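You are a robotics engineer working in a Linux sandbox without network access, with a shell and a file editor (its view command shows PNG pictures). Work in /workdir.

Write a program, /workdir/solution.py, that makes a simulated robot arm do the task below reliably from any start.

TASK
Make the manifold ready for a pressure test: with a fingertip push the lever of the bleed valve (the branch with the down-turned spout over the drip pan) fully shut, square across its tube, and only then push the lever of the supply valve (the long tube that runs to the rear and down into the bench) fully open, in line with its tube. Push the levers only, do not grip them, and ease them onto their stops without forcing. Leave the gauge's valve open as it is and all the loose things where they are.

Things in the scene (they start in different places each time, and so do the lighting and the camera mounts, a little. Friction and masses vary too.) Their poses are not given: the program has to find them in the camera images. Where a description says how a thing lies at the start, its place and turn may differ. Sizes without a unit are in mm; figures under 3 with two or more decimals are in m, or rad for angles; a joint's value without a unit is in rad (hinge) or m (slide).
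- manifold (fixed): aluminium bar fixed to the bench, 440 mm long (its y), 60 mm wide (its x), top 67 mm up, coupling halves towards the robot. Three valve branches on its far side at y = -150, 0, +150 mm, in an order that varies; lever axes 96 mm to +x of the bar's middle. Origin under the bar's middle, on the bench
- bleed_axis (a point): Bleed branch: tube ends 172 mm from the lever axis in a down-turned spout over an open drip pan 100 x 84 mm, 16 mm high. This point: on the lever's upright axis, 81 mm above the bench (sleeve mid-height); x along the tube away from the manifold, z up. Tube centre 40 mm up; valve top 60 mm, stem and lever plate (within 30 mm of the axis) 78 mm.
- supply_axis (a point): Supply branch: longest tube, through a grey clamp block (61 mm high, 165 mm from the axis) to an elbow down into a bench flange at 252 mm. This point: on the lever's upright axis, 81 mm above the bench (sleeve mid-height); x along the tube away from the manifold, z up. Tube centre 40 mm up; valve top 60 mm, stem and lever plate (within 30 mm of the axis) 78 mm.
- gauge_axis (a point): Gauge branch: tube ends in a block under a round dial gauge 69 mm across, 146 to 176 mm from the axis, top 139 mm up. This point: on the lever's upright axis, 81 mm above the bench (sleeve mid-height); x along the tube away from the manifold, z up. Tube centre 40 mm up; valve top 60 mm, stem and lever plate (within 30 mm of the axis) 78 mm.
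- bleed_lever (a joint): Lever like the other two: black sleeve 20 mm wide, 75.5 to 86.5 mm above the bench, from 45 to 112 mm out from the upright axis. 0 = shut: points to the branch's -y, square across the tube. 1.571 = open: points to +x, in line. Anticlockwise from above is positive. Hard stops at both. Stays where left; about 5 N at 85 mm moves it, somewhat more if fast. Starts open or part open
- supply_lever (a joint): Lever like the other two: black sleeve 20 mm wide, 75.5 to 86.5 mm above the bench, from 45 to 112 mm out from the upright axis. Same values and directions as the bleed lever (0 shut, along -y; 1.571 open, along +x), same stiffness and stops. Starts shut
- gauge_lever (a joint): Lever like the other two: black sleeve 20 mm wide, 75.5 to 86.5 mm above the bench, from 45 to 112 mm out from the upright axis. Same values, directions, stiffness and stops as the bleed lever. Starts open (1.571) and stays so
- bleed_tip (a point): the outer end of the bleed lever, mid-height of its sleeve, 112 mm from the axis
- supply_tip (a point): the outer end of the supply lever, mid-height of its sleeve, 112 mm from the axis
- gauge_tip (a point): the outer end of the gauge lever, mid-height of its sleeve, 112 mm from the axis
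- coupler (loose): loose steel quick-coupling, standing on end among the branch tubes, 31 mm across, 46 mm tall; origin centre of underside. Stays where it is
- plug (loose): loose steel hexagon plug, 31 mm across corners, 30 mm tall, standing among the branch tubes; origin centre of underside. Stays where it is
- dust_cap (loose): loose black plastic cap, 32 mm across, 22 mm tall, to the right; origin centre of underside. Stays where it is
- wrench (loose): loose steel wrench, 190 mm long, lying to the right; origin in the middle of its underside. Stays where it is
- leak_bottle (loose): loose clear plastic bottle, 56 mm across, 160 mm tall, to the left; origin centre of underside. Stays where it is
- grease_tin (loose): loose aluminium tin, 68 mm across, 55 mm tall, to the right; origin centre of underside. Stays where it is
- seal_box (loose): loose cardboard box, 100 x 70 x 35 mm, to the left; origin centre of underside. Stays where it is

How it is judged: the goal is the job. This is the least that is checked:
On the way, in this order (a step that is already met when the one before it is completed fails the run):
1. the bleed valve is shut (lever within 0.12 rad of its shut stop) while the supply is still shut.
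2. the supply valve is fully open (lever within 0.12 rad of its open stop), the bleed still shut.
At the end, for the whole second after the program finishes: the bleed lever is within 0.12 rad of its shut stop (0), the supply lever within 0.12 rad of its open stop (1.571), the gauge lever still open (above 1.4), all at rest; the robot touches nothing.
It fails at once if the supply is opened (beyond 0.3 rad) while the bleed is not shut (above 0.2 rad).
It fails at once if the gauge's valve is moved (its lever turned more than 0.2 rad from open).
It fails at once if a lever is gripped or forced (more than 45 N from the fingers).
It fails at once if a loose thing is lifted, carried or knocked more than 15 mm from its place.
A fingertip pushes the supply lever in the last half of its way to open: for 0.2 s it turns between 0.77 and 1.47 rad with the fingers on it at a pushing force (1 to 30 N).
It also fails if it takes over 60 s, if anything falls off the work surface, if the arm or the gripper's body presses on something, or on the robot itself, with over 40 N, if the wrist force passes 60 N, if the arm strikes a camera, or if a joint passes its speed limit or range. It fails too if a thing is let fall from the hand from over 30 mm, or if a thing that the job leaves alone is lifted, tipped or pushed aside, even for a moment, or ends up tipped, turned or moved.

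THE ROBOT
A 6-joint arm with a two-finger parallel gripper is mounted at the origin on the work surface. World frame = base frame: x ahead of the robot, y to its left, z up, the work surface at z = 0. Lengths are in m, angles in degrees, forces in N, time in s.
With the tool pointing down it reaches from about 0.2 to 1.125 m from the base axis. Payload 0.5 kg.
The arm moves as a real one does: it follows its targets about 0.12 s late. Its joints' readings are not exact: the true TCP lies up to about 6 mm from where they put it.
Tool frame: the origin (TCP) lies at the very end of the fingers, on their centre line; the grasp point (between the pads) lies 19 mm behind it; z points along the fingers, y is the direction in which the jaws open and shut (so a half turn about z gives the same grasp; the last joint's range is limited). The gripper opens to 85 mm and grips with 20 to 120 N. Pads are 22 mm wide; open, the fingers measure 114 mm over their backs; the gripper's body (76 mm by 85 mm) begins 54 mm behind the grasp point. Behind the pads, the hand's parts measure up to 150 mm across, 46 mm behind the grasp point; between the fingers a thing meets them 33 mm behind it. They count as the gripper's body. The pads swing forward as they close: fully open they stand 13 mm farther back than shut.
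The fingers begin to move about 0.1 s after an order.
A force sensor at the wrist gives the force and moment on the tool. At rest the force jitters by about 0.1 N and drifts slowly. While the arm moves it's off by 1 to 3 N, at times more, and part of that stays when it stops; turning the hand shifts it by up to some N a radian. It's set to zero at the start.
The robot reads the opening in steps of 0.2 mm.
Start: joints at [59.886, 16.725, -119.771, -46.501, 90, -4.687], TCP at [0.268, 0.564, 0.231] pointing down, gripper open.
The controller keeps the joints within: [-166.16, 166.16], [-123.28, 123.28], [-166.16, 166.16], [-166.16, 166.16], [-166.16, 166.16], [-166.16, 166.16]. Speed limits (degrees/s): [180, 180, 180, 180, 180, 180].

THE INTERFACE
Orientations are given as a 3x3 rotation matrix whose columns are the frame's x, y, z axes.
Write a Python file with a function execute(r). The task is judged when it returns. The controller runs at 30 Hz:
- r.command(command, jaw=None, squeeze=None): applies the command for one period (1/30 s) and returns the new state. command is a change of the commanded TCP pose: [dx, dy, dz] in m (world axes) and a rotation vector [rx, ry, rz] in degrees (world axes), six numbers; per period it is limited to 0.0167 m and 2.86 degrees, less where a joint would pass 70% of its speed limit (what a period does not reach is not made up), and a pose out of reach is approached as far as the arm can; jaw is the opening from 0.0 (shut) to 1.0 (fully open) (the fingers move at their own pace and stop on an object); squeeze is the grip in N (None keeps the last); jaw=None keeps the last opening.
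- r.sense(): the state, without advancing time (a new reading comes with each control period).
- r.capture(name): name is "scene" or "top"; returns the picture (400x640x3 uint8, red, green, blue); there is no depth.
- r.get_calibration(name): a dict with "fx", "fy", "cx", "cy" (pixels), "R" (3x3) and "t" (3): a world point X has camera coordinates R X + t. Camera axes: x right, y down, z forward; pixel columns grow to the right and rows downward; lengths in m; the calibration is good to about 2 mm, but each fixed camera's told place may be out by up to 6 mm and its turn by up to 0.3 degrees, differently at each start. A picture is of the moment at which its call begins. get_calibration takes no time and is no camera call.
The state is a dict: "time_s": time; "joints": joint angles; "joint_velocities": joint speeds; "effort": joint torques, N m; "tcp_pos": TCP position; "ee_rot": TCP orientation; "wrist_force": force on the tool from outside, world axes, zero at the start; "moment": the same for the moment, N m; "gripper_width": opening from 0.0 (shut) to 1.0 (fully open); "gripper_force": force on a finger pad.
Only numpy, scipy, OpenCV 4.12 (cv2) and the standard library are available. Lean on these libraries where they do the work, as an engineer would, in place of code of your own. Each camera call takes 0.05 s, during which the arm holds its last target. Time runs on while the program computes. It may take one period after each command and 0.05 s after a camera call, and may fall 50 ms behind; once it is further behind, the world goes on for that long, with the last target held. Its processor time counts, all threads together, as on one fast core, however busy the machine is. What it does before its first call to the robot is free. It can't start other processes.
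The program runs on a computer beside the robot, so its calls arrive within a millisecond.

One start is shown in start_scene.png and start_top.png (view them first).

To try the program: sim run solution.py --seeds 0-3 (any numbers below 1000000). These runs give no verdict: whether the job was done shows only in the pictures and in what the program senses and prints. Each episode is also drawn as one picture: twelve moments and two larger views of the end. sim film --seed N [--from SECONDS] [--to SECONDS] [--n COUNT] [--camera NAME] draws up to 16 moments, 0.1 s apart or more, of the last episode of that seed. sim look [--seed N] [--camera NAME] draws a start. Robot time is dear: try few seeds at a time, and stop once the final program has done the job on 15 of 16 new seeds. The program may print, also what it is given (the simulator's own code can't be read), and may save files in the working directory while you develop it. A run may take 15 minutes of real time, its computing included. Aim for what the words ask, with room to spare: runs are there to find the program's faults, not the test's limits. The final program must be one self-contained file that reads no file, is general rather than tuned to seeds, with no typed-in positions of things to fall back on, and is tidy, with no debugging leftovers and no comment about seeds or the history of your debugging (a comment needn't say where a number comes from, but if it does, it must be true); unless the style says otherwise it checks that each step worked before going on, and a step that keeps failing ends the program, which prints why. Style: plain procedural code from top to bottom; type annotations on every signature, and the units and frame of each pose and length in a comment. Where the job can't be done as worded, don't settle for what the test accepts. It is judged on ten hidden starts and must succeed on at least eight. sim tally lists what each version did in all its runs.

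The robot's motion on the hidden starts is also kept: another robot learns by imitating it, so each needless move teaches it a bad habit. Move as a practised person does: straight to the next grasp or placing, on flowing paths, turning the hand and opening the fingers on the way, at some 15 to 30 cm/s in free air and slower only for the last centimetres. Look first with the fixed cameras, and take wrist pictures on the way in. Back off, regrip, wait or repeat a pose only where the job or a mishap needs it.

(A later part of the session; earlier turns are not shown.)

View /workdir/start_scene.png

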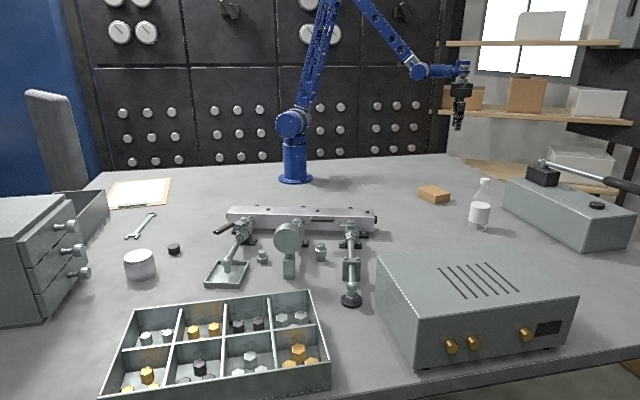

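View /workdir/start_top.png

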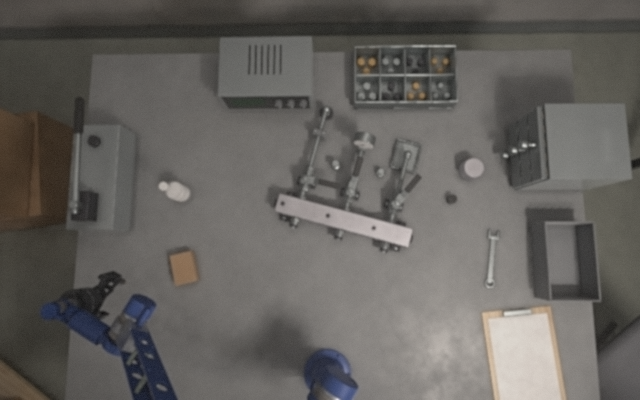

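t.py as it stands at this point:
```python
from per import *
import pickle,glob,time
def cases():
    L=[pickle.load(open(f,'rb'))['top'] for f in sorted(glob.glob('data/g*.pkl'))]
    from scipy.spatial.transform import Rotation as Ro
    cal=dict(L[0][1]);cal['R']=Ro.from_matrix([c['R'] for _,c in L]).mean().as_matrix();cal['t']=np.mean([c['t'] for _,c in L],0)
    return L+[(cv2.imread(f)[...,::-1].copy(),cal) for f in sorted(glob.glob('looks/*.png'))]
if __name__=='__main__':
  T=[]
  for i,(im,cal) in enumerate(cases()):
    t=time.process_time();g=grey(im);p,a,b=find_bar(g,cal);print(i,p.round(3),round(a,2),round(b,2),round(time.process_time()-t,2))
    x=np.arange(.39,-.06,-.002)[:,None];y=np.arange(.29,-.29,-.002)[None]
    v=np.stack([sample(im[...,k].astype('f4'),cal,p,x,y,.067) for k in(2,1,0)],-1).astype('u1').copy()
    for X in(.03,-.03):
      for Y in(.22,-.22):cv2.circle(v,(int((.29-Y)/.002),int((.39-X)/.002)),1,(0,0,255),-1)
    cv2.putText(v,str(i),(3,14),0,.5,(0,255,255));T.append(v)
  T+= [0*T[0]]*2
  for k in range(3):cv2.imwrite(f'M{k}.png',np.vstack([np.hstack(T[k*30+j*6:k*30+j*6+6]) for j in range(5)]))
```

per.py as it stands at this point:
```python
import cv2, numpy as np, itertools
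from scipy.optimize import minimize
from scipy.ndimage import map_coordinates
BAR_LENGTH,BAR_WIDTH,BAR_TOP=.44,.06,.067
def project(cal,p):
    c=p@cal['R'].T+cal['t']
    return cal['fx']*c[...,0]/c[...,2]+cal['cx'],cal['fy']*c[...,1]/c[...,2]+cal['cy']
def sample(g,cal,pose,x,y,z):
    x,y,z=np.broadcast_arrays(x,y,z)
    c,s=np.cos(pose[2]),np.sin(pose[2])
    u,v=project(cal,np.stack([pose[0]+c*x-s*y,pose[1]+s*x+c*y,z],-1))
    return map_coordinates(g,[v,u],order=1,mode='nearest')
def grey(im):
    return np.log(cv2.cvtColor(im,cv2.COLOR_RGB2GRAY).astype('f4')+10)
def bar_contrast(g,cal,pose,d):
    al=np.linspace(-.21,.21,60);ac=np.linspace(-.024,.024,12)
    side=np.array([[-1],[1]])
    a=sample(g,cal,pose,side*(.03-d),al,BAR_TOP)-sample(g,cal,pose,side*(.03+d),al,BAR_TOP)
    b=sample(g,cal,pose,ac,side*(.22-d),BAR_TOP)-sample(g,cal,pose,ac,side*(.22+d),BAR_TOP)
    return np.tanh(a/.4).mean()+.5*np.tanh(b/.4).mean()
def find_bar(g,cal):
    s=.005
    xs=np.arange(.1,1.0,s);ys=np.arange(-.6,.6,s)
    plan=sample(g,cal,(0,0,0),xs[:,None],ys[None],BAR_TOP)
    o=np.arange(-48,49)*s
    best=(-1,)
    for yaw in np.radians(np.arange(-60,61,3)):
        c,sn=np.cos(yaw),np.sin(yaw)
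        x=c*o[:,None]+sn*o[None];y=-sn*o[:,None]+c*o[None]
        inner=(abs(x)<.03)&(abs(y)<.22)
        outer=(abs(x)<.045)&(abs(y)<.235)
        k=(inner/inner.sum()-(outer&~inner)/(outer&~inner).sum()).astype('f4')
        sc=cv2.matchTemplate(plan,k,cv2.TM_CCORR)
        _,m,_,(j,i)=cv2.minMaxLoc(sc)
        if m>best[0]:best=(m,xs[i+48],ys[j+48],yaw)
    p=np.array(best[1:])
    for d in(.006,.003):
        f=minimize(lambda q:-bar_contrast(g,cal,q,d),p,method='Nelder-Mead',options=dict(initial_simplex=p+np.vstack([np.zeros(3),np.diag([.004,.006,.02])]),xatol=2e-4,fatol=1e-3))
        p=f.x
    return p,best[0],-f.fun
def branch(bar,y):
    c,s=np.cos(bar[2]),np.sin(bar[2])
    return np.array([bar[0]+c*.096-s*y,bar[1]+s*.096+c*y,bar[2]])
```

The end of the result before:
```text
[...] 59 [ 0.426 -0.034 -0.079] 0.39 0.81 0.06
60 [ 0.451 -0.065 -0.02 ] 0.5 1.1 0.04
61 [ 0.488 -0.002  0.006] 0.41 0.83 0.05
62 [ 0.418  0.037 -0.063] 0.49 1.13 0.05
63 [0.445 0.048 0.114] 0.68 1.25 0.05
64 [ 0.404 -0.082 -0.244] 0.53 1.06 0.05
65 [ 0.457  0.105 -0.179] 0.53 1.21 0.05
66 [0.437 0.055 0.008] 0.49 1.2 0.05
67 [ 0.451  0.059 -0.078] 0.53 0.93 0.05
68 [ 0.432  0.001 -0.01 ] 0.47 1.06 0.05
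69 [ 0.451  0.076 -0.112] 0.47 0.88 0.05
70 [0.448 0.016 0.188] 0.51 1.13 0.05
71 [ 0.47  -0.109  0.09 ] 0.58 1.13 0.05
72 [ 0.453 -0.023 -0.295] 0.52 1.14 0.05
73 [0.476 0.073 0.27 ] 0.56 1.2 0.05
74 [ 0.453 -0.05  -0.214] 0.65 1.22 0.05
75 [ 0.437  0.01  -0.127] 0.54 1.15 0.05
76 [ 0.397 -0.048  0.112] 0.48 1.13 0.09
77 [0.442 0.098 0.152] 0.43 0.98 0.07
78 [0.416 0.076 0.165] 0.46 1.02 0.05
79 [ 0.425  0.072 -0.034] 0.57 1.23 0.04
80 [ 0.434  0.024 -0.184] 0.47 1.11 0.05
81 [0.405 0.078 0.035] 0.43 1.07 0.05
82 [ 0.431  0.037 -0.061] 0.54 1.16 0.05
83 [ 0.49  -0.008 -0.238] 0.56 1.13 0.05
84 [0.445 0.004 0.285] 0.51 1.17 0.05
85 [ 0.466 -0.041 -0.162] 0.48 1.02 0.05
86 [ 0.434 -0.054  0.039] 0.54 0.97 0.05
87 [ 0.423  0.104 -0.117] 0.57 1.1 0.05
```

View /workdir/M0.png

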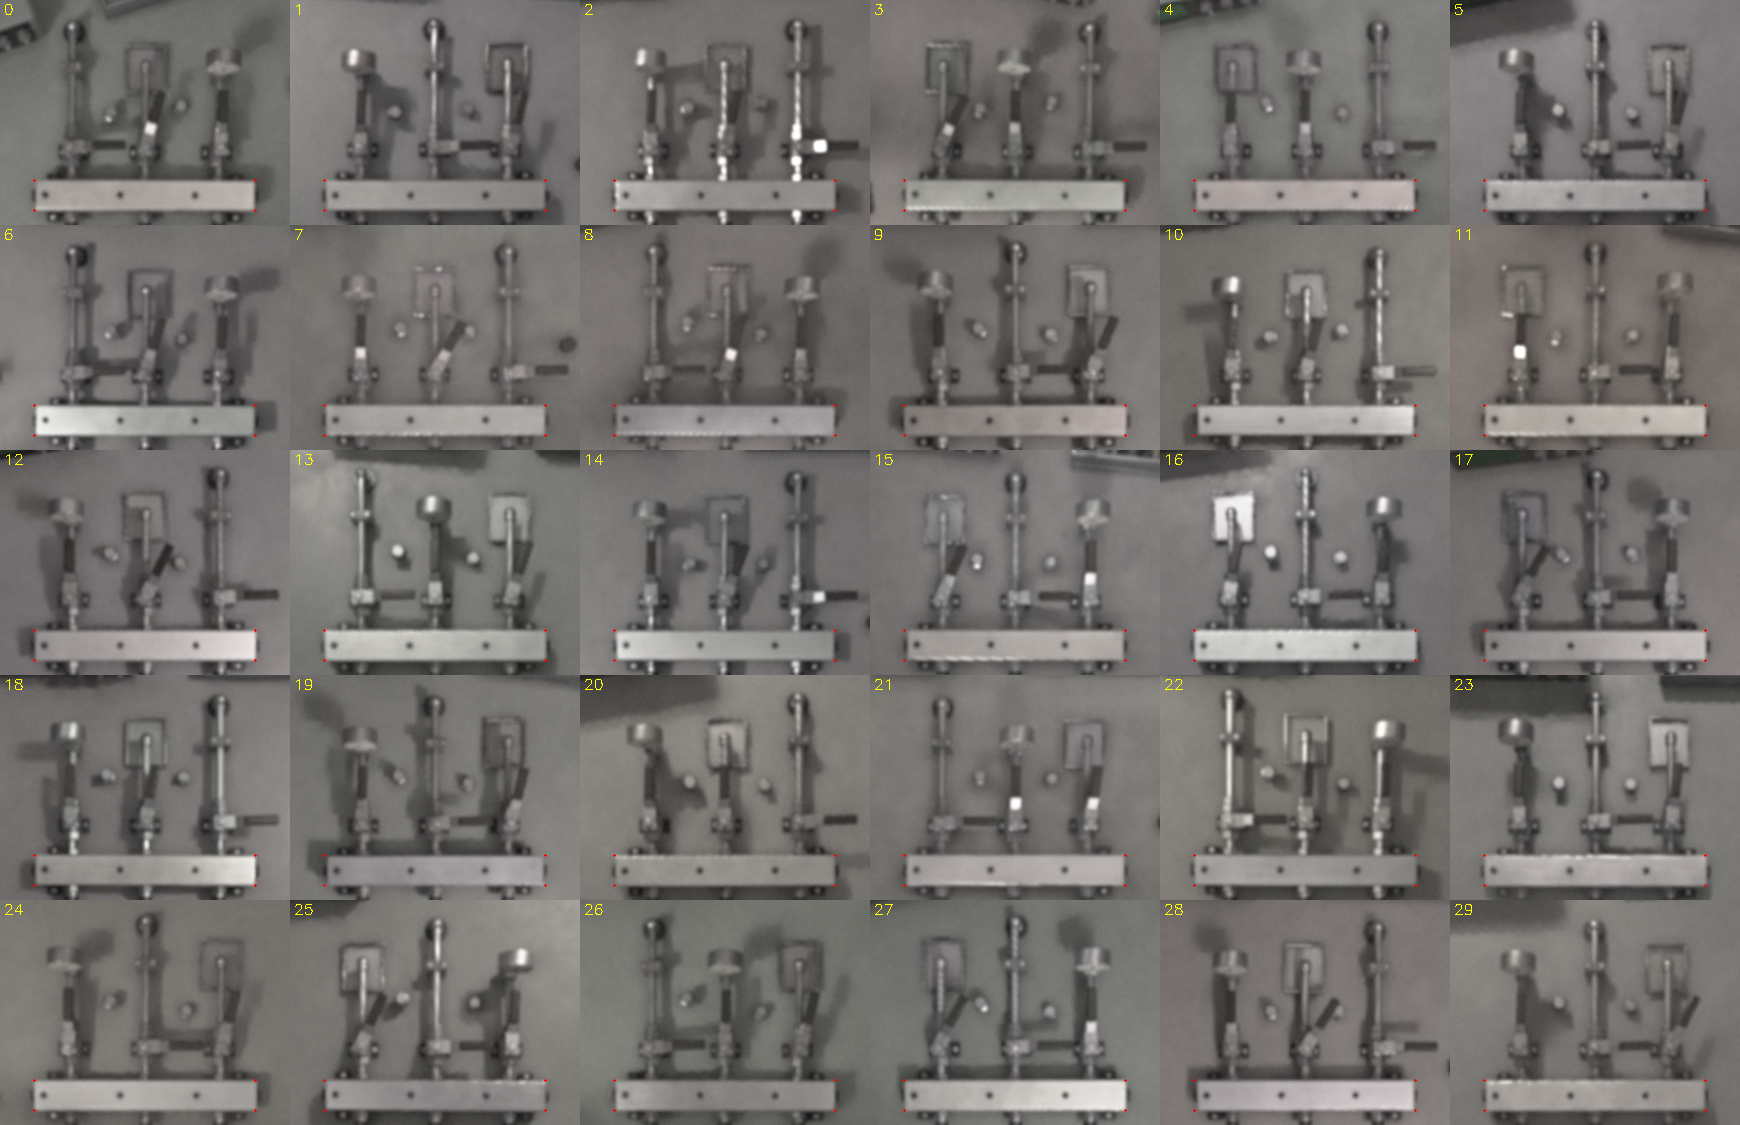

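```bash
cd /workdir; cat >> per.py <<'E'
def edge(g,cal,pose,a,b,z):
    a,b=np.array(a),np.array(b)
    n=np.array([a[1]-b[1],b[0]-a[0]])/np.linalg.norm(b-a)
    p=np.linspace(a,b,15)[None]+np.arange(-.006,.0061,.002)[:,None,None]*n
    prof=sample(g,cal,pose,p[...,0],p[...,1],z)
    return np.abs(np.median(prof[2:]-prof[:-2],axis=1)).max()
def sleeve(g,cal,ax,th):
    th=np.atleast_1d(th)[:,None,None]
    r=np.linspace(.055,.105,12)[:,None];w=np.array([-.015,-.006,0,.006,.015])
    v=sample(g,cal,ax,r*np.sin(th)+w*np.cos(th),-r*np.cos(th)+w*np.sin(th),.0865).mean(1)
    return v[:,[0,4]].mean(1)-v[:,1:4].mean(1)
def feats(g,cal,ax):
    pan=[edge(g,cal,ax,(.125,s*.042),(.205,s*.042),.016) for s in(-1,1)]+[edge(g,cal,ax,(.215,-.035),(.215,.035),.016)]
    sup=[edge(g,cal,ax,(.19,s*.007),(.24,s*.007),.04) for s in(-1,1)]
    a=np.linspace(0,2*np.pi,24,endpoint=False)
    fl=np.median(sample(g,cal,ax,.252+.034*np.cos(a),.034*np.sin(a),.005)-sample(g,cal,ax,.252+.02*np.cos(a),.02*np.sin(a),.005))
    dial=[edge(g,cal,ax,(.176,-.025),(.176,.025),.135)]+[edge(g,cal,ax,(.15,s*.0345),(.172,s*.0345),.105) for s in(-1,1)]
    return np.mean(pan),np.mean(sup),fl,np.mean(dial),*sleeve(g,cal,ax,[0,np.pi/2])
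E
cat > t2.py <<'E'
from t import *
F=[];A=[[],[],[]]
for i,(im,cal) in enumerate(cases()):
    g=grey(im);p,a,b=find_bar(g,cal)
    ax=[branch(p,y) for y in(.15,0,-.15)]
    f=np.array([feats(g,cal,a) for a in ax])
    s=np.argmax(f[:,1]+f[:,2]+f[:,4]-f[:,5]);rest=[k for k in range(3) if k!=s]
    b=max(rest,key=lambda k:f[k,0]);ga=3-s-b
    F.append(f[[b,s,ga]])
    x=np.arange(.3,-.06,-.001)[:,None];y=np.arange(.13,-.13,-.001)[None]
    for k,(j,z) in enumerate(((b,.016),(s,.005),(ga,.12))):A[k].append(sample(g,cal,ax[j],x,y,z))
F=np.array(F);np.set_printoptions(precision=2,suppress=True)
for k in range(3):print('bsg'[k]);print(np.percentile(F[:,k],[0,5,50,95,100],axis=0))
v=np.hstack([np.mean(a,0) for a in A]);v=cv2.normalize(v,None,0,255,cv2.NORM_MINMAX).astype('u1');v=cv2.resize(v,None,fx=2,fy=2);v[::100,::4]=255
cv2.imwrite('A.png',v)
E
python3 t2.py
```

View /workdir/A.png

```text
b
[[ 0.04  0.   -0.15  0.02 -0.05 -0.4 ]
 [ 0.06  0.01 -0.06  0.04 -0.01 -0.36]
 [ 0.11  0.01 -0.01  0.09  0.   -0.11]
 [ 0.23  0.03  0.    0.2   0.02  0.31]
 [ 0.28  0.05  0.01  0.25  0.03  0.49]]
s
[[ 0.01  0.1   0.04  0.01  0.17 -0.52]
 [ 0.01  0.12  0.08  0.01  0.25 -0.33]
 [ 0.02  0.24  0.32  0.03  0.41 -0.11]
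 [ 0.05  0.49  0.49  0.06  0.53  0.05]
 [ 0.05  0.59  0.55  0.08  0.56  0.15]]
g
[[ 0.01  0.01 -0.03  0.05 -0.03 -0.17]
 [ 0.01  0.01 -0.02  0.07 -0.01  0.01]
 [ 0.03  0.01 -0.    0.12  0.    0.3 ]
 [ 0.05  0.04  0.03  0.19  0.02  0.47]
 [ 0.06  0.13  0.06  0.22  0.04  0.58]]
```

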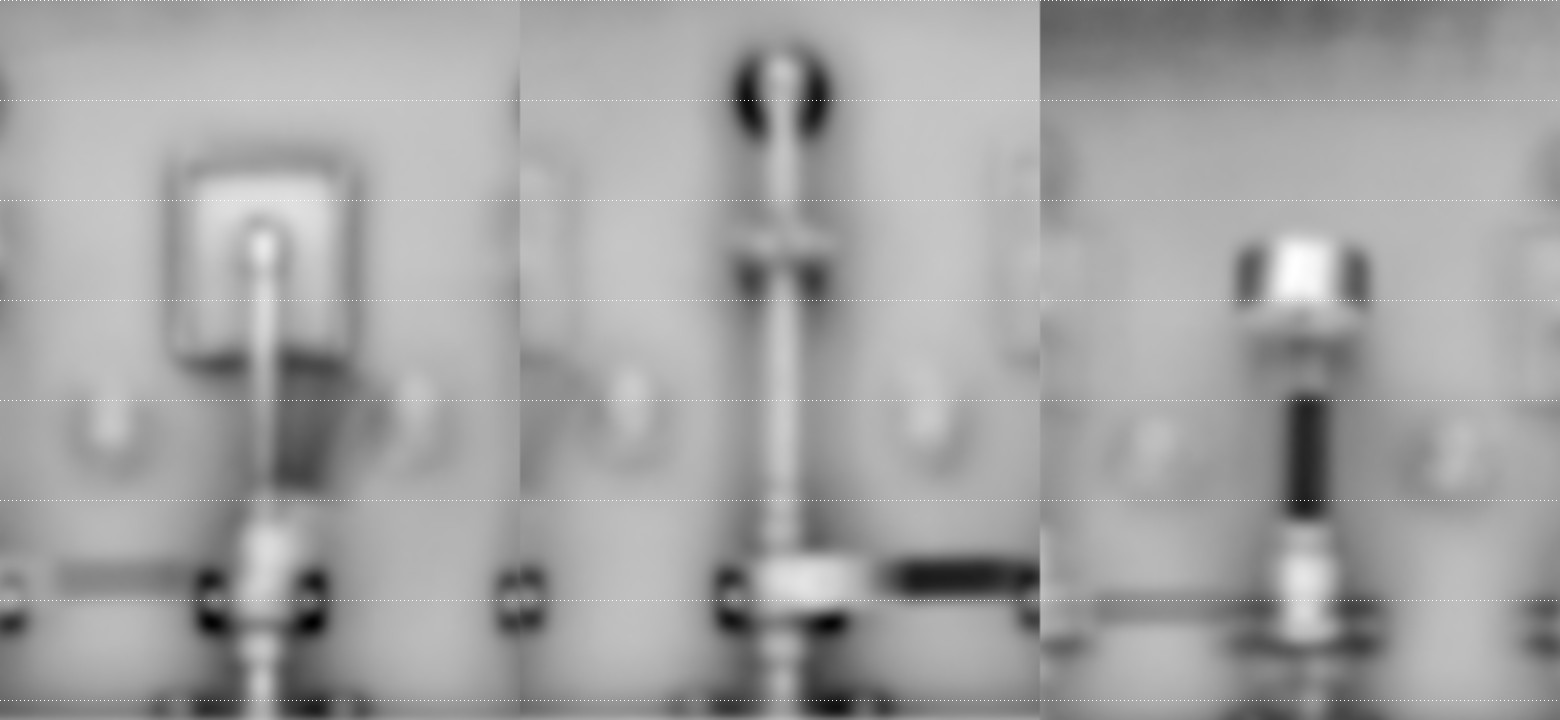

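```bash
cd /workdir; cat >> per.py <<'E'
def lever(g,cal,ax):
    th=np.arange(0,1.58,.02)
    t=th[:,None,None]
    def m(r,w):
        r=np.array(r)[:,None];w=np.array(w)
        return sample(g,cal,ax,r*np.sin(t)+w*np.cos(t),-r*np.cos(t)+w*np.sin(t),.0865).mean((1,2))
    r=np.linspace(.055,.105,12)
    mid=m(r,[-.005,0,.005]);l=m(r,[.014])-mid;rr=m(r,[-.014])-mid
    tip=m([.117,.12],[-.005,0,.005])-mid
    root=m([.03,.035,.04],[-.005,0,.005])-mid
    sc=np.sqrt(np.maximum([l,rr,tip,root],0)).sum(0)
    return th[sc.argmax()],sc
def panscore(g,cal,ax):
    pan=[edge(g,cal,ax,(.15,s*.042),(.21,s*.042),.016) for s in(-1,1)]+[edge(g,cal,ax,(.218,-.035),(.218,.035),.016)]
    return np.prod(pan)**(1/3)
E
cat > t3.py <<'E'
from t import *
T=[];M=[]
for i,(im,cal) in enumerate(cases()):
    g=grey(im);p,a,b=find_bar(g,cal)
    ax=[branch(p,y) for y in(.15,0,-.15)]
    f=np.array([feats(g,cal,a) for a in ax])
    ss=f[:,1]+f[:,4];s=np.argmax(ss);rest=[k for k in range(3) if k!=s]
    ps=[panscore(g,cal,a) for a in ax]
    b=max(rest,key=lambda k:ps[k]);ga=3-s-b
    th,sc=lever(g,cal,ax[b])
    M.append((i,ss[s],max(ss[rest]),ps[b],ps[ga],ps[b]/ps[ga],th,sc.max(),lever(g,cal,ax[s])[0],lever(g,cal,ax[ga])[0]))
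    x=np.arange(.23,-.02,-.0014)[:,None];y=np.arange(.07,-.12,-.0014)[None]
    v=np.stack([sample(im[...,k].astype('f4'),cal,ax[b],x,y,.0865) for k in(2,1,0)],-1);v=np.clip(v*1.5,0,255).astype('u1').copy()
    for r in(.05,.08,.11):cv2.circle(v,(int((.07+r*np.cos(th))/.0014),int((.23-r*np.sin(th))/.0014)),1,(0,0,255),-1)
    cv2.putText(v,str(i),(3,14),0,.5,(0,255,255));T.append(v)
M=np.array(M);np.set_printoptions(precision=3,suppress=True,linewidth=150);print(np.percentile(M,[0,5,50,95,100],axis=0));print(M[np.argsort(M[:,5])[:8]])
T+=[0*T[0]]*3
cv2.imwrite('L.png',np.vstack([np.hstack(T[j*13:j*13+13]) for j in range(7)]))
E
python3 t3.py
```

View /workdir/L.png

```text
[[ 0.     0.368 -0.005  0.049  0.01   1.02   0.94   1.705  0.     1.28 ]
 [ 4.35   0.439  0.005  0.058  0.012  1.742  0.967  2.053  0.     1.387]
 [43.5    0.679  0.022  0.109  0.025  4.642  1.28   2.595  0.02   1.54 ]
 [82.65   0.967  0.055  0.233  0.043 12.234  1.553  3.02   0.06   1.56 ]
 [87.     1.086  0.125  0.295  0.071 21.05   1.56   3.248  1.3    1.56 ]]
[[26.     0.448  0.006  0.072  0.071  1.02   1.32   2.621  0.04   1.56 ]
 [17.     0.622  0.026  0.074  0.061  1.205  1.04   2.749  0.02   1.54 ]
 [33.     0.448  0.016  0.057  0.039  1.449  0.94   3.011  0.04   1.54 ]
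 [24.     0.455  0.038  0.057  0.034  1.695  1.3    2.349  0.02   1.56 ]
 [39.     0.563  0.039  0.102  0.059  1.724  1.02   2.701  0.02   1.56 ]
 [49.     0.479 -0.005  0.076  0.043  1.775  1.04   3.207  0.06   1.54 ]
 [85.     0.639  0.02   0.06   0.033  1.824  1.24   2.48   0.     1.54 ]
 [27.     0.656  0.059  0.08   0.043  1.852  1.1    2.445  0.02   1.56 ]]
```

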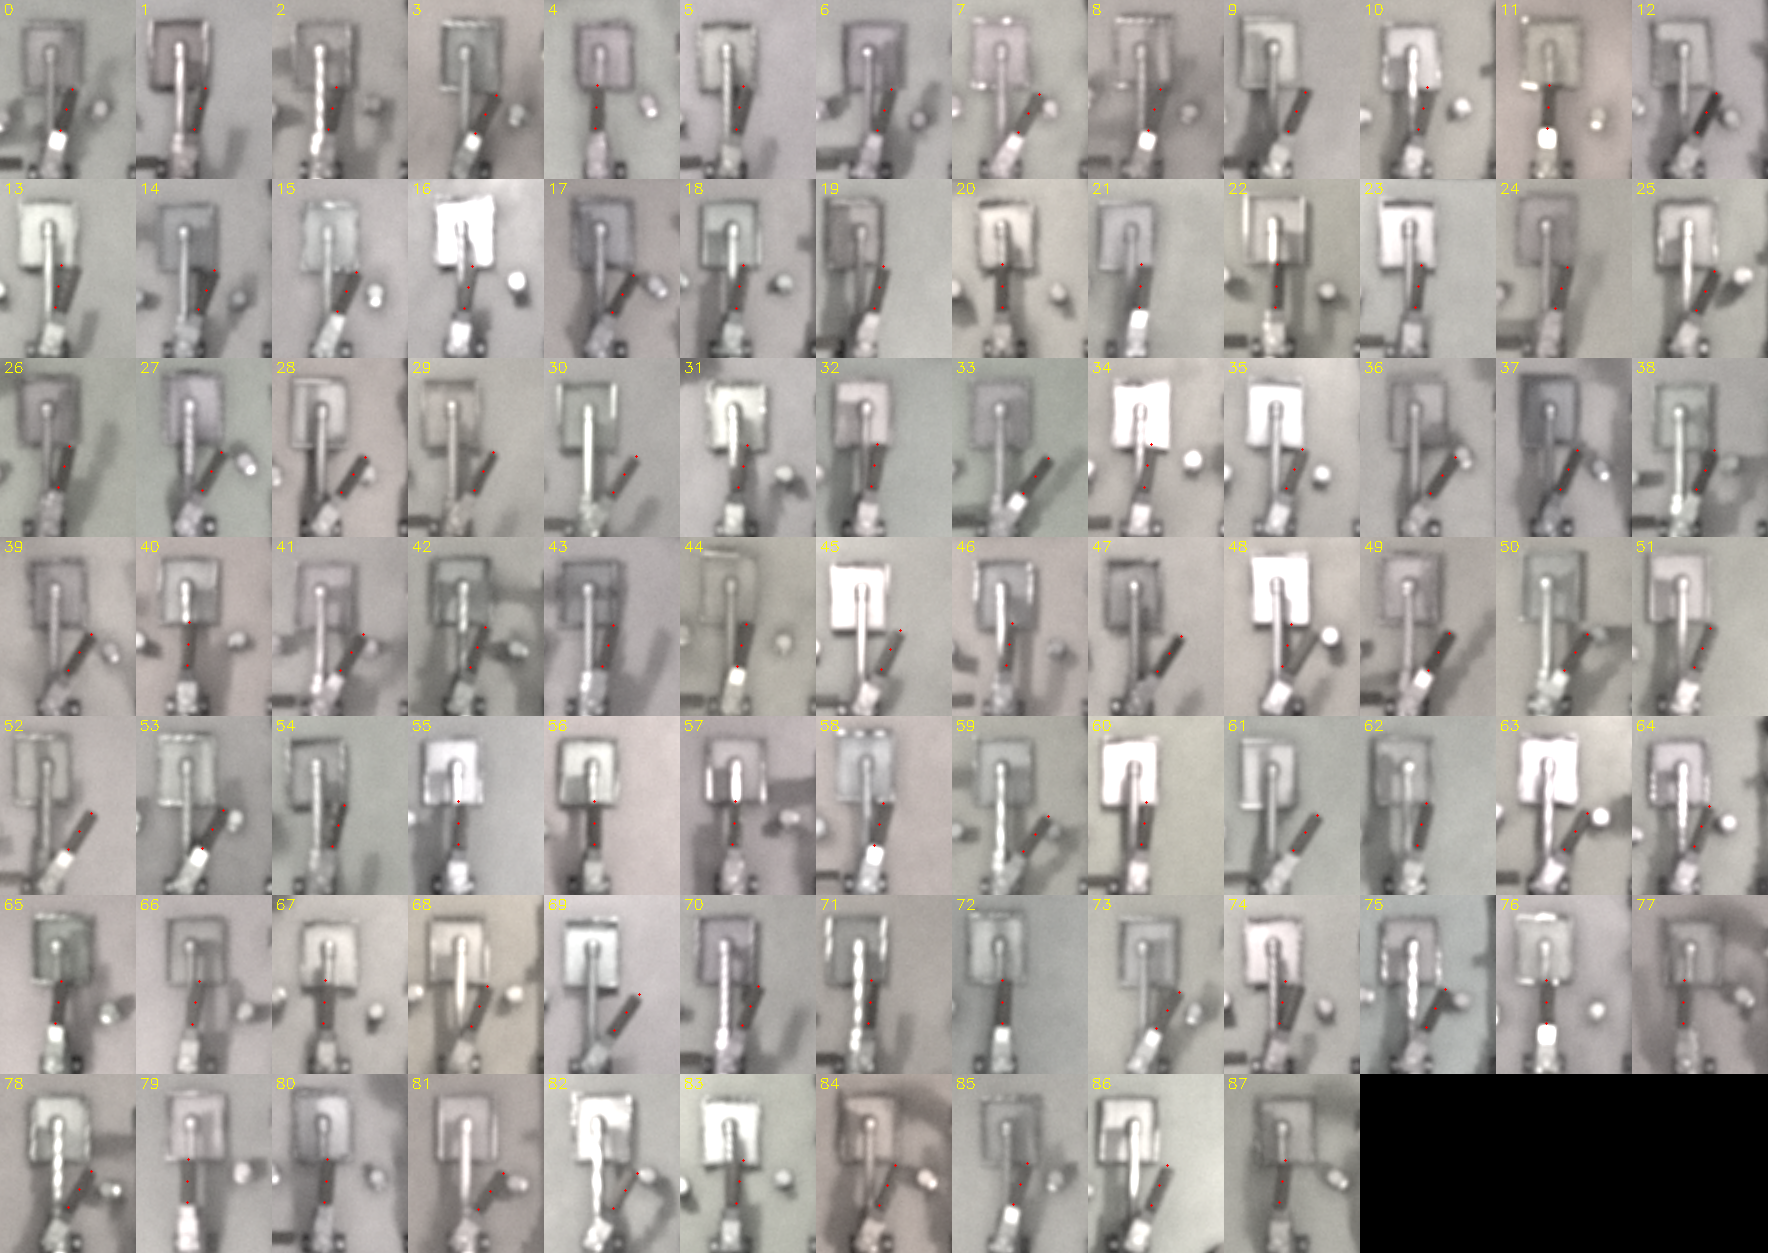

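```bash
cd /workdir; cat > t4.py <<'E'
from t import *
M=[];B=[];G=[]
def ridge(g,cal,ax,x0,x1):
    v=sample(g,cal,ax,np.linspace(x0,x1,12)[:,None],np.arange(-.016,.0161,.002),.045)
    v=np.median(v,0)
    return (v[5:12].max()-max(v[:5].min(),v[12:].min()))
for i,(im,cal) in enumerate(cases()):
    g=grey(im);p,a,b=find_bar(g,cal)
    ax=[branch(p,y) for y in(.15,0,-.15)]
    f=np.array([feats(g,cal,a) for a in ax])
    ss=f[:,1]+f[:,4];s=np.argmax(ss);rest=[k for k in range(3) if k!=s]
    ps=[panscore(g,cal,a) for a in ax]
    b=max(rest,key=lambda k:ps[k]);ga=3-s-b
    def ff(k):
        a=ax[k]
        return [ridge(g,cal,a,.135,.165),ps[k],np.prod([edge(g,cal,a,(.125,s*.042),(.21,s*.042),.016) for s in(-1,1)]+[edge(g,cal,a,(.218,s*.01),(.218,s*.04),.016) for s in(-1,1)]+[edge(g,cal,a,(.118,.015),(.118,.04),.016)])**.2,
          np.prod([edge(g,cal,a,(.176,-.02),(.176,.02),.135)]+[edge(g,cal,a,(.15,s*.0345),(.172,s*.0345),.105) for s in(-1,1)])**(1/3)]
    M.append([ff(b),ff(ga)]);B.append(lever(g,cal,ax[b])[1]);G.append(lever(g,cal,ax[ga])[1])
M=np.array(M);np.set_printoptions(precision=3,suppress=True,linewidth=170)
for k in(0,1):print(np.percentile(M[:,k],[0,5,50,95,100],axis=0))
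D=M[:,0]-M[:,1];print(np.percentile(D,[0,5,50,95,100],axis=0))
th=np.arange(0,1.58,.02)
for fr in(1,.95,.9,.85,.8):
    f=lambda S:np.array([th[s>=fr*s.max()].max() for s in S])
    print(fr,np.sort(f(G))[:8],np.percentile(f(B)-th[np.argmax(B,1)],[50,90,100]))
for s in G:
    if th[s.argmax()]<1.45:print(s[60:].round(1))
E
python3 t4.py
```

```text
[[-0.074  0.049  0.048  0.019]
 [ 0.036  0.058  0.062  0.033]
 [ 0.171  0.109  0.105  0.078]
 [ 0.588  0.233  0.216  0.193]
 [ 0.875  0.295  0.278  0.246]]
[[-0.106  0.01   0.01   0.034]
 [-0.023  0.012  0.012  0.052]
 [ 0.072  0.025  0.019  0.113]
 [ 0.234  0.043  0.032  0.17 ]
 [ 0.429  0.071  0.043  0.269]]
[[-0.204  0.001  0.026 -0.142]
 [-0.086  0.028  0.04  -0.102]
 [ 0.078  0.082  0.086 -0.023]
 [ 0.489  0.213  0.191  0.087]
 [ 0.854  0.279  0.264  0.124]]
1 [1.28 1.3  1.36 1.38 1.38 1.4  1.4  1.44] [0. 0. 0.]
0.95 [1.34 1.38 1.38 1.4  1.42 1.42 1.46 1.46] [0.02 0.04 0.06]
0.9 [1.34 1.4  1.42 1.44 1.44 1.48 1.48 1.5 ] [0.04 0.04 0.12]
0.85 [1.36 1.42 1.44 1.44 1.5  1.5  1.52 1.52] [0.04 0.06 0.38]
0.8 [1.36 1.46 1.5  1.52 1.52 1.52 1.52 1.54] [0.06 0.08 0.5 ]
[0.8 0.9 1.  1.  1.  1.  1.2 1.3 1.4 1.4 1.3 1.3 1.2 1.2 1.  1.  1.  1.  1. ]
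[1.3 1.4 1.4 1.5 1.5 1.5 1.5 1.5 1.7 1.8 1.7 1.7 1.6 1.5 1.5 1.5 1.4 1.5 1.6]
[1.4 1.5 1.5 1.6 1.6 1.6 1.5 1.5 1.6 1.6 1.5 1.4 1.2 1.  0.9 0.8 1.  1.2 1.3]
[0.7 0.7 0.8 0.9 1.  1.1 1.1 1.1 1.1 1.1 1.  0.9 0.9 0.9 0.9 1.  1.1 1.1 1. ]
[1.6 1.7 1.7 2.  2.1 2.1 2.1 2.  1.8 1.6 1.1 0.8 0.7 0.5 0.4 0.4 0.6 0.8 1. ]
[1.2 1.2 1.2 1.2 1.2 1.2 1.3 1.4 1.5 1.5 1.5 1.5 1.5 1.5 1.4 1.4 1.4 1.3 1.3]
[0.8 0.9 1.  1.  1.1 1.1 1.1 1.2 1.4 1.5 1.6 1.8 1.9 1.9 1.8 1.7 1.5 1.4 1.3]
[1.1 1.1 1.2 1.1 1.1 1.2 1.3 1.3 1.3 1.4 1.4 1.4 1.3 1.2 1.  1.  1.1 1.2 1.2]
```

```bash
cd /workdir; cat > solution.py <<'E'
"""Shut the bleed valve, then open the supply valve, by pushing their levers with a fingertip.

The top camera gives the manifold's pose, the order of its branches and the bleed lever's angle.
The shut fingers go down behind each lever, sweep it round its axis and feel for its stop.

Lengths are in m, angles in rad, forces in N, times in s. The world frame is the robot's base frame.
A "frame" is (x, y, yaw) on the bench, in the world frame; heights (z) are always above the bench.
A branch frame has its origin on the lever's axis and x along the tube, away from the bar.
"""
from typing import Any

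import cv2
import numpy as np
from numpy.typing import ArrayLike
from scipy.interpolate import BPoly
from scipy.ndimage import gaussian_filter1d, map_coordinates
from scipy.optimize import minimize
from scipy.spatial.transform import Rotation

View = tuple[np.ndarray, dict]  # log-brightness picture and its camera's calibration

# The manifold: m, bar frame (origin under the bar's middle, y along the bar).
BAR_HALF_WIDTH, BAR_HALF_LENGTH, BAR_TOP = 0.030, 0.220, 0.067
AXIS_X, AXIS_YS = 0.096, (-0.150, 0.0, 0.150)

# A branch: m, branch frame.
SLEEVE_HALF_WIDTH, SLEEVE_TOP = 0.010, 0.0865
TUBE_RADIUS, TUBE_Z = 0.007, 0.040
PAN_NEAR, PAN_FAR, PAN_HALF_WIDTH, PAN_TOP = 0.118, 0.218, 0.042, 0.016
SHUT, OPEN = 0.0, np.pi / 2  # lever angles, rad, anticlockwise from the branch's -y

# The push: m.
PUSH_RADIUS = 0.085  # along the lever, from its axis
PUSH_Z = 0.068  # TCP height: below the sleeves, above the tubes and the loose fittings
CLEAR_Z = 0.098  # TCP height that clears the levers
HOP_Z = 0.140  # height of the control points of the curve from one lever to the next
FINGER_HALF = np.array([0.011, 0.008])  # half size of the shut fingertips, tool x and y
ENTRY_GAP = 0.016  # between fingers and lever on the way down
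RETRY_GAP = 0.006  # added to that gap with each new try
EASE_LENGTH = 0.013  # creeping starts this far before the expected stop
STOP_TOLERANCE = 0.020  # the stop must be felt within this distance of where it was seen
RELEASE = 0.005  # the fingers draw back this far as they leave a lever
TRIES = 3

# Speeds in m/s, acceleration in m/s^2, control period in s.
FREE_SPEED, ENTRY_SPEED, PUSH_SPEED, EASE_SPEED = 0.28, 0.06, 0.09, 0.015
ACCELERATION = 0.7
PERIOD = 1 / 30

# Forces: N.
LANDING_FORCE = 6.0  # upward: the fingers have come down on something
JAM_FORCE = 20.0  # too much for a lever that turns freely
STOP_RISE = 5.0  # above the lever's own drag: it is on its stop


class StepFailed(Exception):
    """A step did not work; the message says why."""


# ---------------------------------------------------------------- seeing

def to_world(frame: np.ndarray, x: ArrayLike, y: ArrayLike, z: ArrayLike) -> np.ndarray:
    """World points (..., 3; m) from coordinates (m) in a frame."""
    x, y, z = np.broadcast_arrays(x, y, z)
    c, s = np.cos(frame[2]), np.sin(frame[2])
    return np.stack([frame[0] + c * x - s * y, frame[1] + s * x + c * y, z], axis=-1)


def lever_points(axis: np.ndarray, angle: ArrayLike, along: ArrayLike, across: ArrayLike,
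                 z: float) -> np.ndarray:
    """World points (m) lying `along` and anticlockwise `across` (m) a lever at `angle` (rad)."""
    c, s = np.cos(angle), np.sin(angle)
    return to_world(axis, along * s + across * c, across * s - along * c, z)


def brightness(view: View, points: np.ndarray) -> np.ndarray:
    """Log brightness of the picture where it shows the world points (..., 3; m)."""
    picture, cal = view
    p = points @ cal["R"].T + cal["t"]  # m, camera frame
    rows = cal["fy"] * p[..., 1] / p[..., 2] + cal["cy"]
    columns = cal["fx"] * p[..., 0] / p[..., 2] + cal["cx"]
    return map_coordinates(picture, [rows, columns], order=1, mode="nearest")


def look(r: Any) -> View:
    """Take a picture with the top camera."""
    grey = cv2.cvtColor(r.capture("top"), cv2.COLOR_RGB2GRAY).astype(np.float32)
    return np.log(grey + 10), r.get_calibration("top")


def bar_misfit(bar: np.ndarray, view: View, band: float) -> float:
    """Minus the contrast of the bar's top, `band` (m) inside against outside its outline."""
    sides = np.array([[-1.0], [1.0]])
    along = np.linspace(-0.95, 0.95, 60) * BAR_HALF_LENGTH  # m, bar frame
    across = np.linspace(-0.8, 0.8, 12) * BAR_HALF_WIDTH
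    flanks = [brightness(view, to_world(bar, sides * (BAR_HALF_WIDTH + d), along, BAR_TOP))
              for d in (-band, band)]
    ends = [brightness(view, to_world(bar, across, sides * (BAR_HALF_LENGTH + d), BAR_TOP))
            for d in (-band, band)]
    return -(np.tanh(2.5 * (flanks[0] - flanks[1])).mean()
             + 0.5 * np.tanh(2.5 * (ends[0] - ends[1])).mean())


def find_bar(view: View) -> np.ndarray:
    """The bar's frame: a bright rectangle is matched over the bench, then fitted to its edges."""
    cell, rim, half = 0.005, 0.015, 48  # plan grid (m), darker surround (m), template (cells)
    xs, ys = np.arange(0.1, 1.0, cell), np.arange(-0.6, 0.6, cell)  # m, world
    plan = brightness(view, to_world(np.zeros(3), xs[:, None], ys, BAR_TOP))
    offsets = np.arange(-half, half + 1) * cell  # m, world axes, from the template's middle
    matches = []
    for yaw in np.radians(np.arange(-60, 61, 3)):
        local = np.abs(to_world(np.array([0, 0, -yaw]), offsets[:, None], offsets, 0))
        outside = np.maximum(local[..., 0] - BAR_HALF_WIDTH, local[..., 1] - BAR_HALF_LENGTH)
        top, surround = outside < 0, (outside >= 0) & (outside < rim)
        template = (top / top.sum() - surround / surround.sum()).astype(np.float32)
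        _, score, _, (j, i) = cv2.minMaxLoc(cv2.matchTemplate(plan, template, cv2.TM_CCORR))
        matches.append((score, xs[i + half], ys[j + half], yaw))
    bar = np.array(max(matches)[1:])
    for band in (0.006, 0.003):
        simplex = bar + np.vstack([np.zeros(3), np.diag([0.004, 0.006, 0.02])])
        fit = minimize(bar_misfit, bar, args=(view, band), method="Nelder-Mead",
                       options={"initial_simplex": simplex, "xatol": 2e-4, "fatol": 1e-3})
        bar = fit.x
    if -fit.fun < 0.3:
        raise StepFailed("the manifold's bar is not to be seen")
    return bar


def edge_strength(view: View, axis: np.ndarray, start: tuple[float, float],
                  end: tuple[float, float], z: float) -> float:
    """Size of the brightness step along a line from `start` to `end` (m, branch frame)."""
    normal = np.array([start[1] - end[1], end[0] - start[0]])
    shifts = np.linspace(-0.006, 0.006, 7)[:, None, None] * normal / np.linalg.norm(normal)
    xy = np.linspace(start, end, 15) + shifts
    strips = brightness(view, to_world(axis, xy[..., 0], xy[..., 1], z))
    return np.abs(np.median(strips[2:] - strips[:-2], axis=1)).max()


def lever_strip(view: View, axis: np.ndarray, angles: np.ndarray, along: ArrayLike,
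                across: ArrayLike) -> np.ndarray:
    """Mean brightness of a patch (`along` by `across`, m) of a lever at each angle (rad)."""
    points = lever_points(axis, angles[:, None, None], np.array(along)[:, None],
                          np.array(across), SLEEVE_TOP)
    return brightness(view, points).mean(axis=(1, 2))


def sleeve_scores(view: View, axis: np.ndarray, angles: np.ndarray) -> np.ndarray:
    """For each lever angle (rad), how well a dark sleeve stands out on all its four sides."""
    length, width = np.linspace(0.055, 0.105, 12), [-0.005, 0.0, 0.005]  # m, on the sleeve
    borders = [(length, [0.014]), (length, [-0.014]), ([0.117, 0.120], width),
               ([0.030, 0.035, 0.040], width)]  # m, along and across the lever
    sleeve = lever_strip(view, axis, angles, length, width)
    steps = [lever_strip(view, axis, angles, *border) - sleeve for border in borders]
    return np.sqrt(np.maximum(steps, 0)).sum(axis=0)


def supply_score(view: View, axis: np.ndarray) -> float:
    """Evidence of the supply branch: a tube beyond the others' ends, and a shut lever."""
    tube = [edge_strength(view, axis, (0.19, y), (0.24, y), TUBE_Z)
            for y in (-TUBE_RADIUS, TUBE_RADIUS)]
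    shut, length = np.array([SHUT]), np.linspace(0.055, 0.105, 12)
    beside = lever_strip(view, axis, shut, length, [-0.015, 0.015])
    sleeve = lever_strip(view, axis, shut, length, [-0.006, 0.0, 0.006])
    return np.mean(tube) + (beside - sleeve)[0]


def pan_score(view: View, axis: np.ndarray) -> float:
    """Evidence of the bleed branch: the parts of the drip pan's rim that no lever can hide."""
    rim = [((PAN_NEAR, 0.015), (PAN_NEAR, 0.040))]  # m, branch frame
    for side in (-1, 1):
        y = side * PAN_HALF_WIDTH
        rim.append(((PAN_NEAR + 0.007, y), (PAN_FAR - 0.007, y)))
        rim.append(((PAN_FAR, side * 0.010), (PAN_FAR, side * 0.040)))
    return np.prod([edge_strength(view, axis, *line, PAN_TOP) for line in rim]) ** (1 / len(rim))


def find_valves(view: View) -> tuple[np.ndarray, np.ndarray, float]:
    """The bleed's and the supply's branch frames, and the bleed lever's angle (rad)."""
    bar = find_bar(view)
    axes = [np.append(to_world(bar, AXIS_X, y, 0)[:2], bar[2]) for y in AXIS_YS]
    scores = [supply_score(view, axis) for axis in axes]
    if max(scores) - np.median(scores) < 0.1:
        raise StepFailed("no branch stands out as the supply")
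    supply = axes.pop(int(np.argmax(scores)))
    scores = [pan_score(view, axis) for axis in axes]
    if max(scores) < 1.2 * min(scores):
        raise StepFailed("the bleed branch cannot be told from the gauge branch")
    bleed = axes[int(np.argmax(scores))]
    # A shadow can pass for the sleeve. The most open of the likely angles is the safe choice:
    # the fingers then come down behind the lever.
    angles = np.linspace(SHUT, OPEN, 80)
    scores = sleeve_scores(view, bleed, angles)
    return bleed, supply, angles[scores >= 0.87 * scores.max()].max()


def survey(r: Any) -> tuple[np.ndarray, np.ndarray, float]:
    """As find_valves, with a new picture whenever one leaves a doubt."""
    for _ in range(TRIES - 1):
        try:
            return find_valves(look(r))
        except StepFailed as doubt:
            print(f"Looking again: {doubt}")
    return find_valves(look(r))


# ---------------------------------------------------------------- moving

def curve(*controls: np.ndarray) -> np.ndarray:
    """Points (n, 3; m, world) of the Bezier curve with these control points (m, world)."""
    return BPoly(np.array(controls)[:, None], [0, 1])(np.linspace(0, 1, 100))


def at_height(point: np.ndarray, z: float) -> np.ndarray:
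    """The world point (m) moved straight up or down to height z (m)."""
    return np.append(point[:2], z)


def schedule(legs: list[tuple[np.ndarray, float]]) -> tuple[np.ndarray, np.ndarray]:
    """One flowing motion along legs of (points in m, world; top speed in m/s), from rest to rest.

    Returns a TCP target (m, world) for each period, and the index of the leg it belongs to.
    """
    points = np.vstack([path for path, _ in legs])
    leg_of = np.concatenate([np.full(len(path), k) for k, (path, _) in enumerate(legs)])
    limit = np.array([speed for _, speed in legs])[leg_of]
    limit[[0, -1]] = 0.0
    distance = np.append(0, np.cumsum(np.linalg.norm(np.diff(points, axis=0), axis=1)))
    speed = np.sqrt((limit ** 2 + 2 * ACCELERATION * abs(distance[:, None] - distance)).min(axis=1))
    times = np.append(0, np.cumsum(2 * np.diff(distance) / np.maximum(speed[1:] + speed[:-1], 1e-6)))
    ticks = np.arange(-2, times[-1] / PERIOD + 4) * PERIOD
    targets = np.column_stack([np.interp(ticks, times, values) for values in points.T])
    indices = np.minimum(np.searchsorted(times, ticks), len(times) - 1)
    return gaussian_filter1d(targets, 1.5, axis=0, mode="nearest"), leg_of[indices]


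def step_to(r: Any, target: np.ndarray, goal: np.ndarray, turn: ArrayLike = (0, 0, 0)) -> dict:
    """Command one period, with shut fingers, and return the new state.

    `target` is the commanded TCP position (m, world) and is updated in place to `goal`.
    `turn` is a rotation vector (rad, world axes).
    """
    state = r.command(np.append(goal - target, np.degrees(turn)), jaw=0.0, squeeze=20.0)
    target[:] = goal
    return state


def hand_turn(state: dict, yaw: float) -> np.ndarray:
    """Rotation vector (rad, world axes) that points the tool down with its x along `yaw` (rad)."""
    wanted = Rotation.from_euler("xz", [np.pi, yaw])
    return (wanted * Rotation.from_matrix(state["ee_rot"]).inv()).as_rotvec()


def lift_off(start: np.ndarray, away: np.ndarray) -> np.ndarray:
    """Path (m, world) from `start` off a lever, along the unit vector `away` and up."""
    clear = start + RELEASE * away
    return curve(start, clear, clear, at_height(clear, max(CLEAR_Z, start[2])))


def lever_normal(axis: np.ndarray, angle: float) -> np.ndarray:
    """Unit vector (world) in which the tip of a lever at `angle` (rad) moves as it opens."""
    return np.array([np.cos(axis[2] + angle), np.sin(axis[2] + angle), 0.0])


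def finger_path(axis: np.ndarray, start: float, end: float, sense: float) -> np.ndarray:
    """TCP points (m, world) that keep the fingers against a lever from `start` to `end` (rad).

    `sense` is +1 for a push that opens the valve and -1 for one that shuts it.
    """
    angles = np.linspace(start, end, 60)
    turned = np.clip(angles, SHUT, OPEN)
    reach = SLEEVE_HALF_WIDTH + FINGER_HALF @ [np.cos(turned), np.sin(turned)]  # m
    return lever_points(axis, angles, PUSH_RADIUS, -sense * reach, PUSH_Z)


def try_push(r: Any, target: np.ndarray, departure: np.ndarray, axis: np.ndarray,
             entry: float, stop: float) -> np.ndarray:
    """Go down at lever angle `entry` and sweep the lever until it rests on `stop` (both rad).

    The motion starts along the path `departure` (m, world). Returns the offset (m, world) of the
    stop as it was felt from the stop as it was seen.
    """
    sense = np.sign(stop - entry)
    ease = stop - sense * EASE_LENGTH / PUSH_RADIUS
    sweep = finger_path(axis, entry, ease, sense)
    creep = finger_path(axis, ease, stop + sense * STOP_TOLERANCE / PUSH_RADIUS, sense)
    origin, above = departure[-1], at_height(sweep[0], CLEAR_Z)
    top = max(origin[2], HOP_Z)
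    flight = curve(origin, at_height(origin, top), at_height(above, top), above)
    legs = [(departure, FREE_SPEED), (flight, FREE_SPEED), (curve(above, sweep[0]), ENTRY_SPEED),
            (sweep, PUSH_SPEED), (creep, EASE_SPEED)]
    flying, entering, sweeping, creeping = 1, 2, 3, 4
    goals, phases = schedule(legs)

    state = r.sense()
    turn = hand_turn(state, axis[2])
    shares = np.zeros(len(goals))  # part of the hand's turn made in each period
    airborne = np.flatnonzero(phases == flying)
    shares[airborne] = np.hanning(len(airborne))
    shares /= shares.sum()

    direction = sense * lever_normal(axis, stop)
    unloaded, drags = state["wrist_force"], []
    for goal, phase, share in zip(goals, phases, shares):
        state = step_to(r, target, goal, share * turn)
        if phase <= entering and state["tcp_pos"][2] > CLEAR_Z:
            unloaded = 0.7 * unloaded + 0.3 * state["wrist_force"]
        if phase < entering:
            continue
        force = state["wrist_force"] - unloaded  # N, world axes
        if force[2] > LANDING_FORCE and state["tcp_pos"][2] > PUSH_Z + 0.004:
            raise StepFailed("the fingers came down on something")
        if np.linalg.norm(force) > JAM_FORCE:
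            raise StepFailed("the lever jammed")
        if phase == sweeping:
            drags.append(np.linalg.norm(force[:2]))
        if phase == creeping and -force @ direction > np.median(drags[-10:]) + STOP_RISE:
            miss = (state["tcp_pos"] - finger_path(axis, stop, stop, sense)[0]) @ direction
            if abs(miss) > STOP_TOLERANCE:
                raise StepFailed("the lever stuck short of its stop")
            return miss * direction
    raise StepFailed("the lever's stop was not felt")


def push_lever(r: Any, target: np.ndarray, departure: np.ndarray, name: str, axis: np.ndarray,
               start: float, stop: float) -> tuple[np.ndarray, np.ndarray]:
    """Push a lever from `start` onto `stop` (rad), trying again from farther behind if need be.

    Returns the path (m, world) by which to leave the lever, and try_push's offset (m, world).
    """
    sense = 1.0 if stop == OPEN else -1.0
    for attempt in range(TRIES):
        entry = start - sense * (ENTRY_GAP + attempt * RETRY_GAP) / PUSH_RADIUS
        try:
            offset = try_push(r, target, departure, axis, entry, stop)
        except StepFailed as mishap:
            print(f"Push {attempt + 1} on the {name} lever failed: {mishap}")
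            departure = relieve(r, target, np.zeros(3))
            start = OPEN - stop
        else:
            print(f"The {name} lever is on its stop, {1000 * np.linalg.norm(offset):.1f} mm from "
                  "where the camera put it")
            return relieve(r, target, -sense * lever_normal(axis, stop)), offset
    withdraw(r, target, departure)
    raise StepFailed(f"the {name} lever did not reach its stop in {TRIES} tries")


def relieve(r: Any, target: np.ndarray, away: np.ndarray) -> np.ndarray:
    """Take the load off by targeting the present position; returns the path (m, world) upward.

    `away` is the unit vector (world) in which to draw back from the lever, or zero.
    """
    lead = target - r.sense()["tcp_pos"]  # m, world
    step_to(r, target, target - np.clip(lead, -0.009, 0.009))
    return lift_off(target.copy(), away)


def withdraw(r: Any, target: np.ndarray, departure: np.ndarray) -> None:
    """Follow the path `departure` (m, world) and come to rest above the levers."""
    rise = curve(departure[-1], at_height(departure[-1], HOP_Z))
    for goal in schedule([(departure, FREE_SPEED), (rise, FREE_SPEED)])[0]:
        step_to(r, target, goal)


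def execute(r: Any) -> None:
    """Shut the bleed valve and, once it is felt to be on its stop, open the supply valve."""
    try:
        bleed, supply, bleed_angle = survey(r)
        target = np.array(r.sense()["tcp_pos"])  # commanded TCP position: m, world
        departure, offset = push_lever(r, target, np.array([target]), "bleed", bleed,
                                       bleed_angle, SHUT)
        supply[:2] += offset[:2]  # both valves are on one bar and share the camera's error
        departure, _ = push_lever(r, target, departure, "supply", supply, SHUT, OPEN)
        withdraw(r, target, departure)
        print("Done: the bleed valve is shut and the supply valve is open")
    except StepFailed as reason:
        print(f"Stopped: {reason}")
E
cat > mk.sh <<'E'
#!/bin/bash
# builds dev.py = solution + logger (+ optional patch file)
cat solution.py $1 > dev.py; cat >> dev.py <<'F'
import pickle,time
_ex=execute
class _L:
    def __init__(s,r): s.r=r;s.log=[];s.sum=np.zeros(3);s.p0=r.sense()['tcp_pos']
    def __getattr__(s,n): return getattr(s.r,n)
    def command(s,c,**k):
        st=s.r.command(c,**k);s.sum=s.sum+c[:3];s.log.append((st,s.p0+s.sum));return st
def execute(r):
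    l=_L(r);_ex(l)
    n='data/log_%d.pkl'%time.time_ns();print(n)
    pickle.dump(l.log,open(n,'wb'))
F
E
chmod +x mk.sh; ./mk.sh; sim run dev.py --seeds 0-1; python3 -c "import matplotlib"
```

```text
seed 0: ran (13.37 s, 0.05 s of it while the program computed)
  peaks (forces smoothed over 0.04 s; joint_speed as a share of its limit): {'wrist_N': 20.01, 'joint_speed': 0.17}
  printed:
    The bleed lever is on its stop, 3.3 mm from where the camera put it
    The supply lever is on its stop, 11.8 mm from where the camera put it
    Done: the bleed valve is shut and the supply valve is open
    data/log_1799220788681149388.pkl
seed 1: ran (15.73 s, 0.05 s of it while the program computed)
  peaks (forces smoothed over 0.04 s; joint_speed as a share of its limit): {'wrist_N': 21.97, 'joint_speed': 0.16}
  printed:
    Push 1 on the bleed lever failed: the lever jammed
    The bleed lever is on its stop, 4.2 mm from where the camera put it
    The supply lever is on its stop, 18.8 mm from where the camera put it
    Done: the bleed valve is shut and the supply valve is open
    data/log_1799220790710344867.pkl
seed 0 drawn, picture: /workdir/pics/film_10_0.png
seed 1 drawn, picture: /workdir/pics/film_10_1.png
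2 run
Traceback (most recent call last):
  File "<string>", line 1, in <module>
    import matplotlib
ModuleNotFoundError: No module named 'matplotlib'
```

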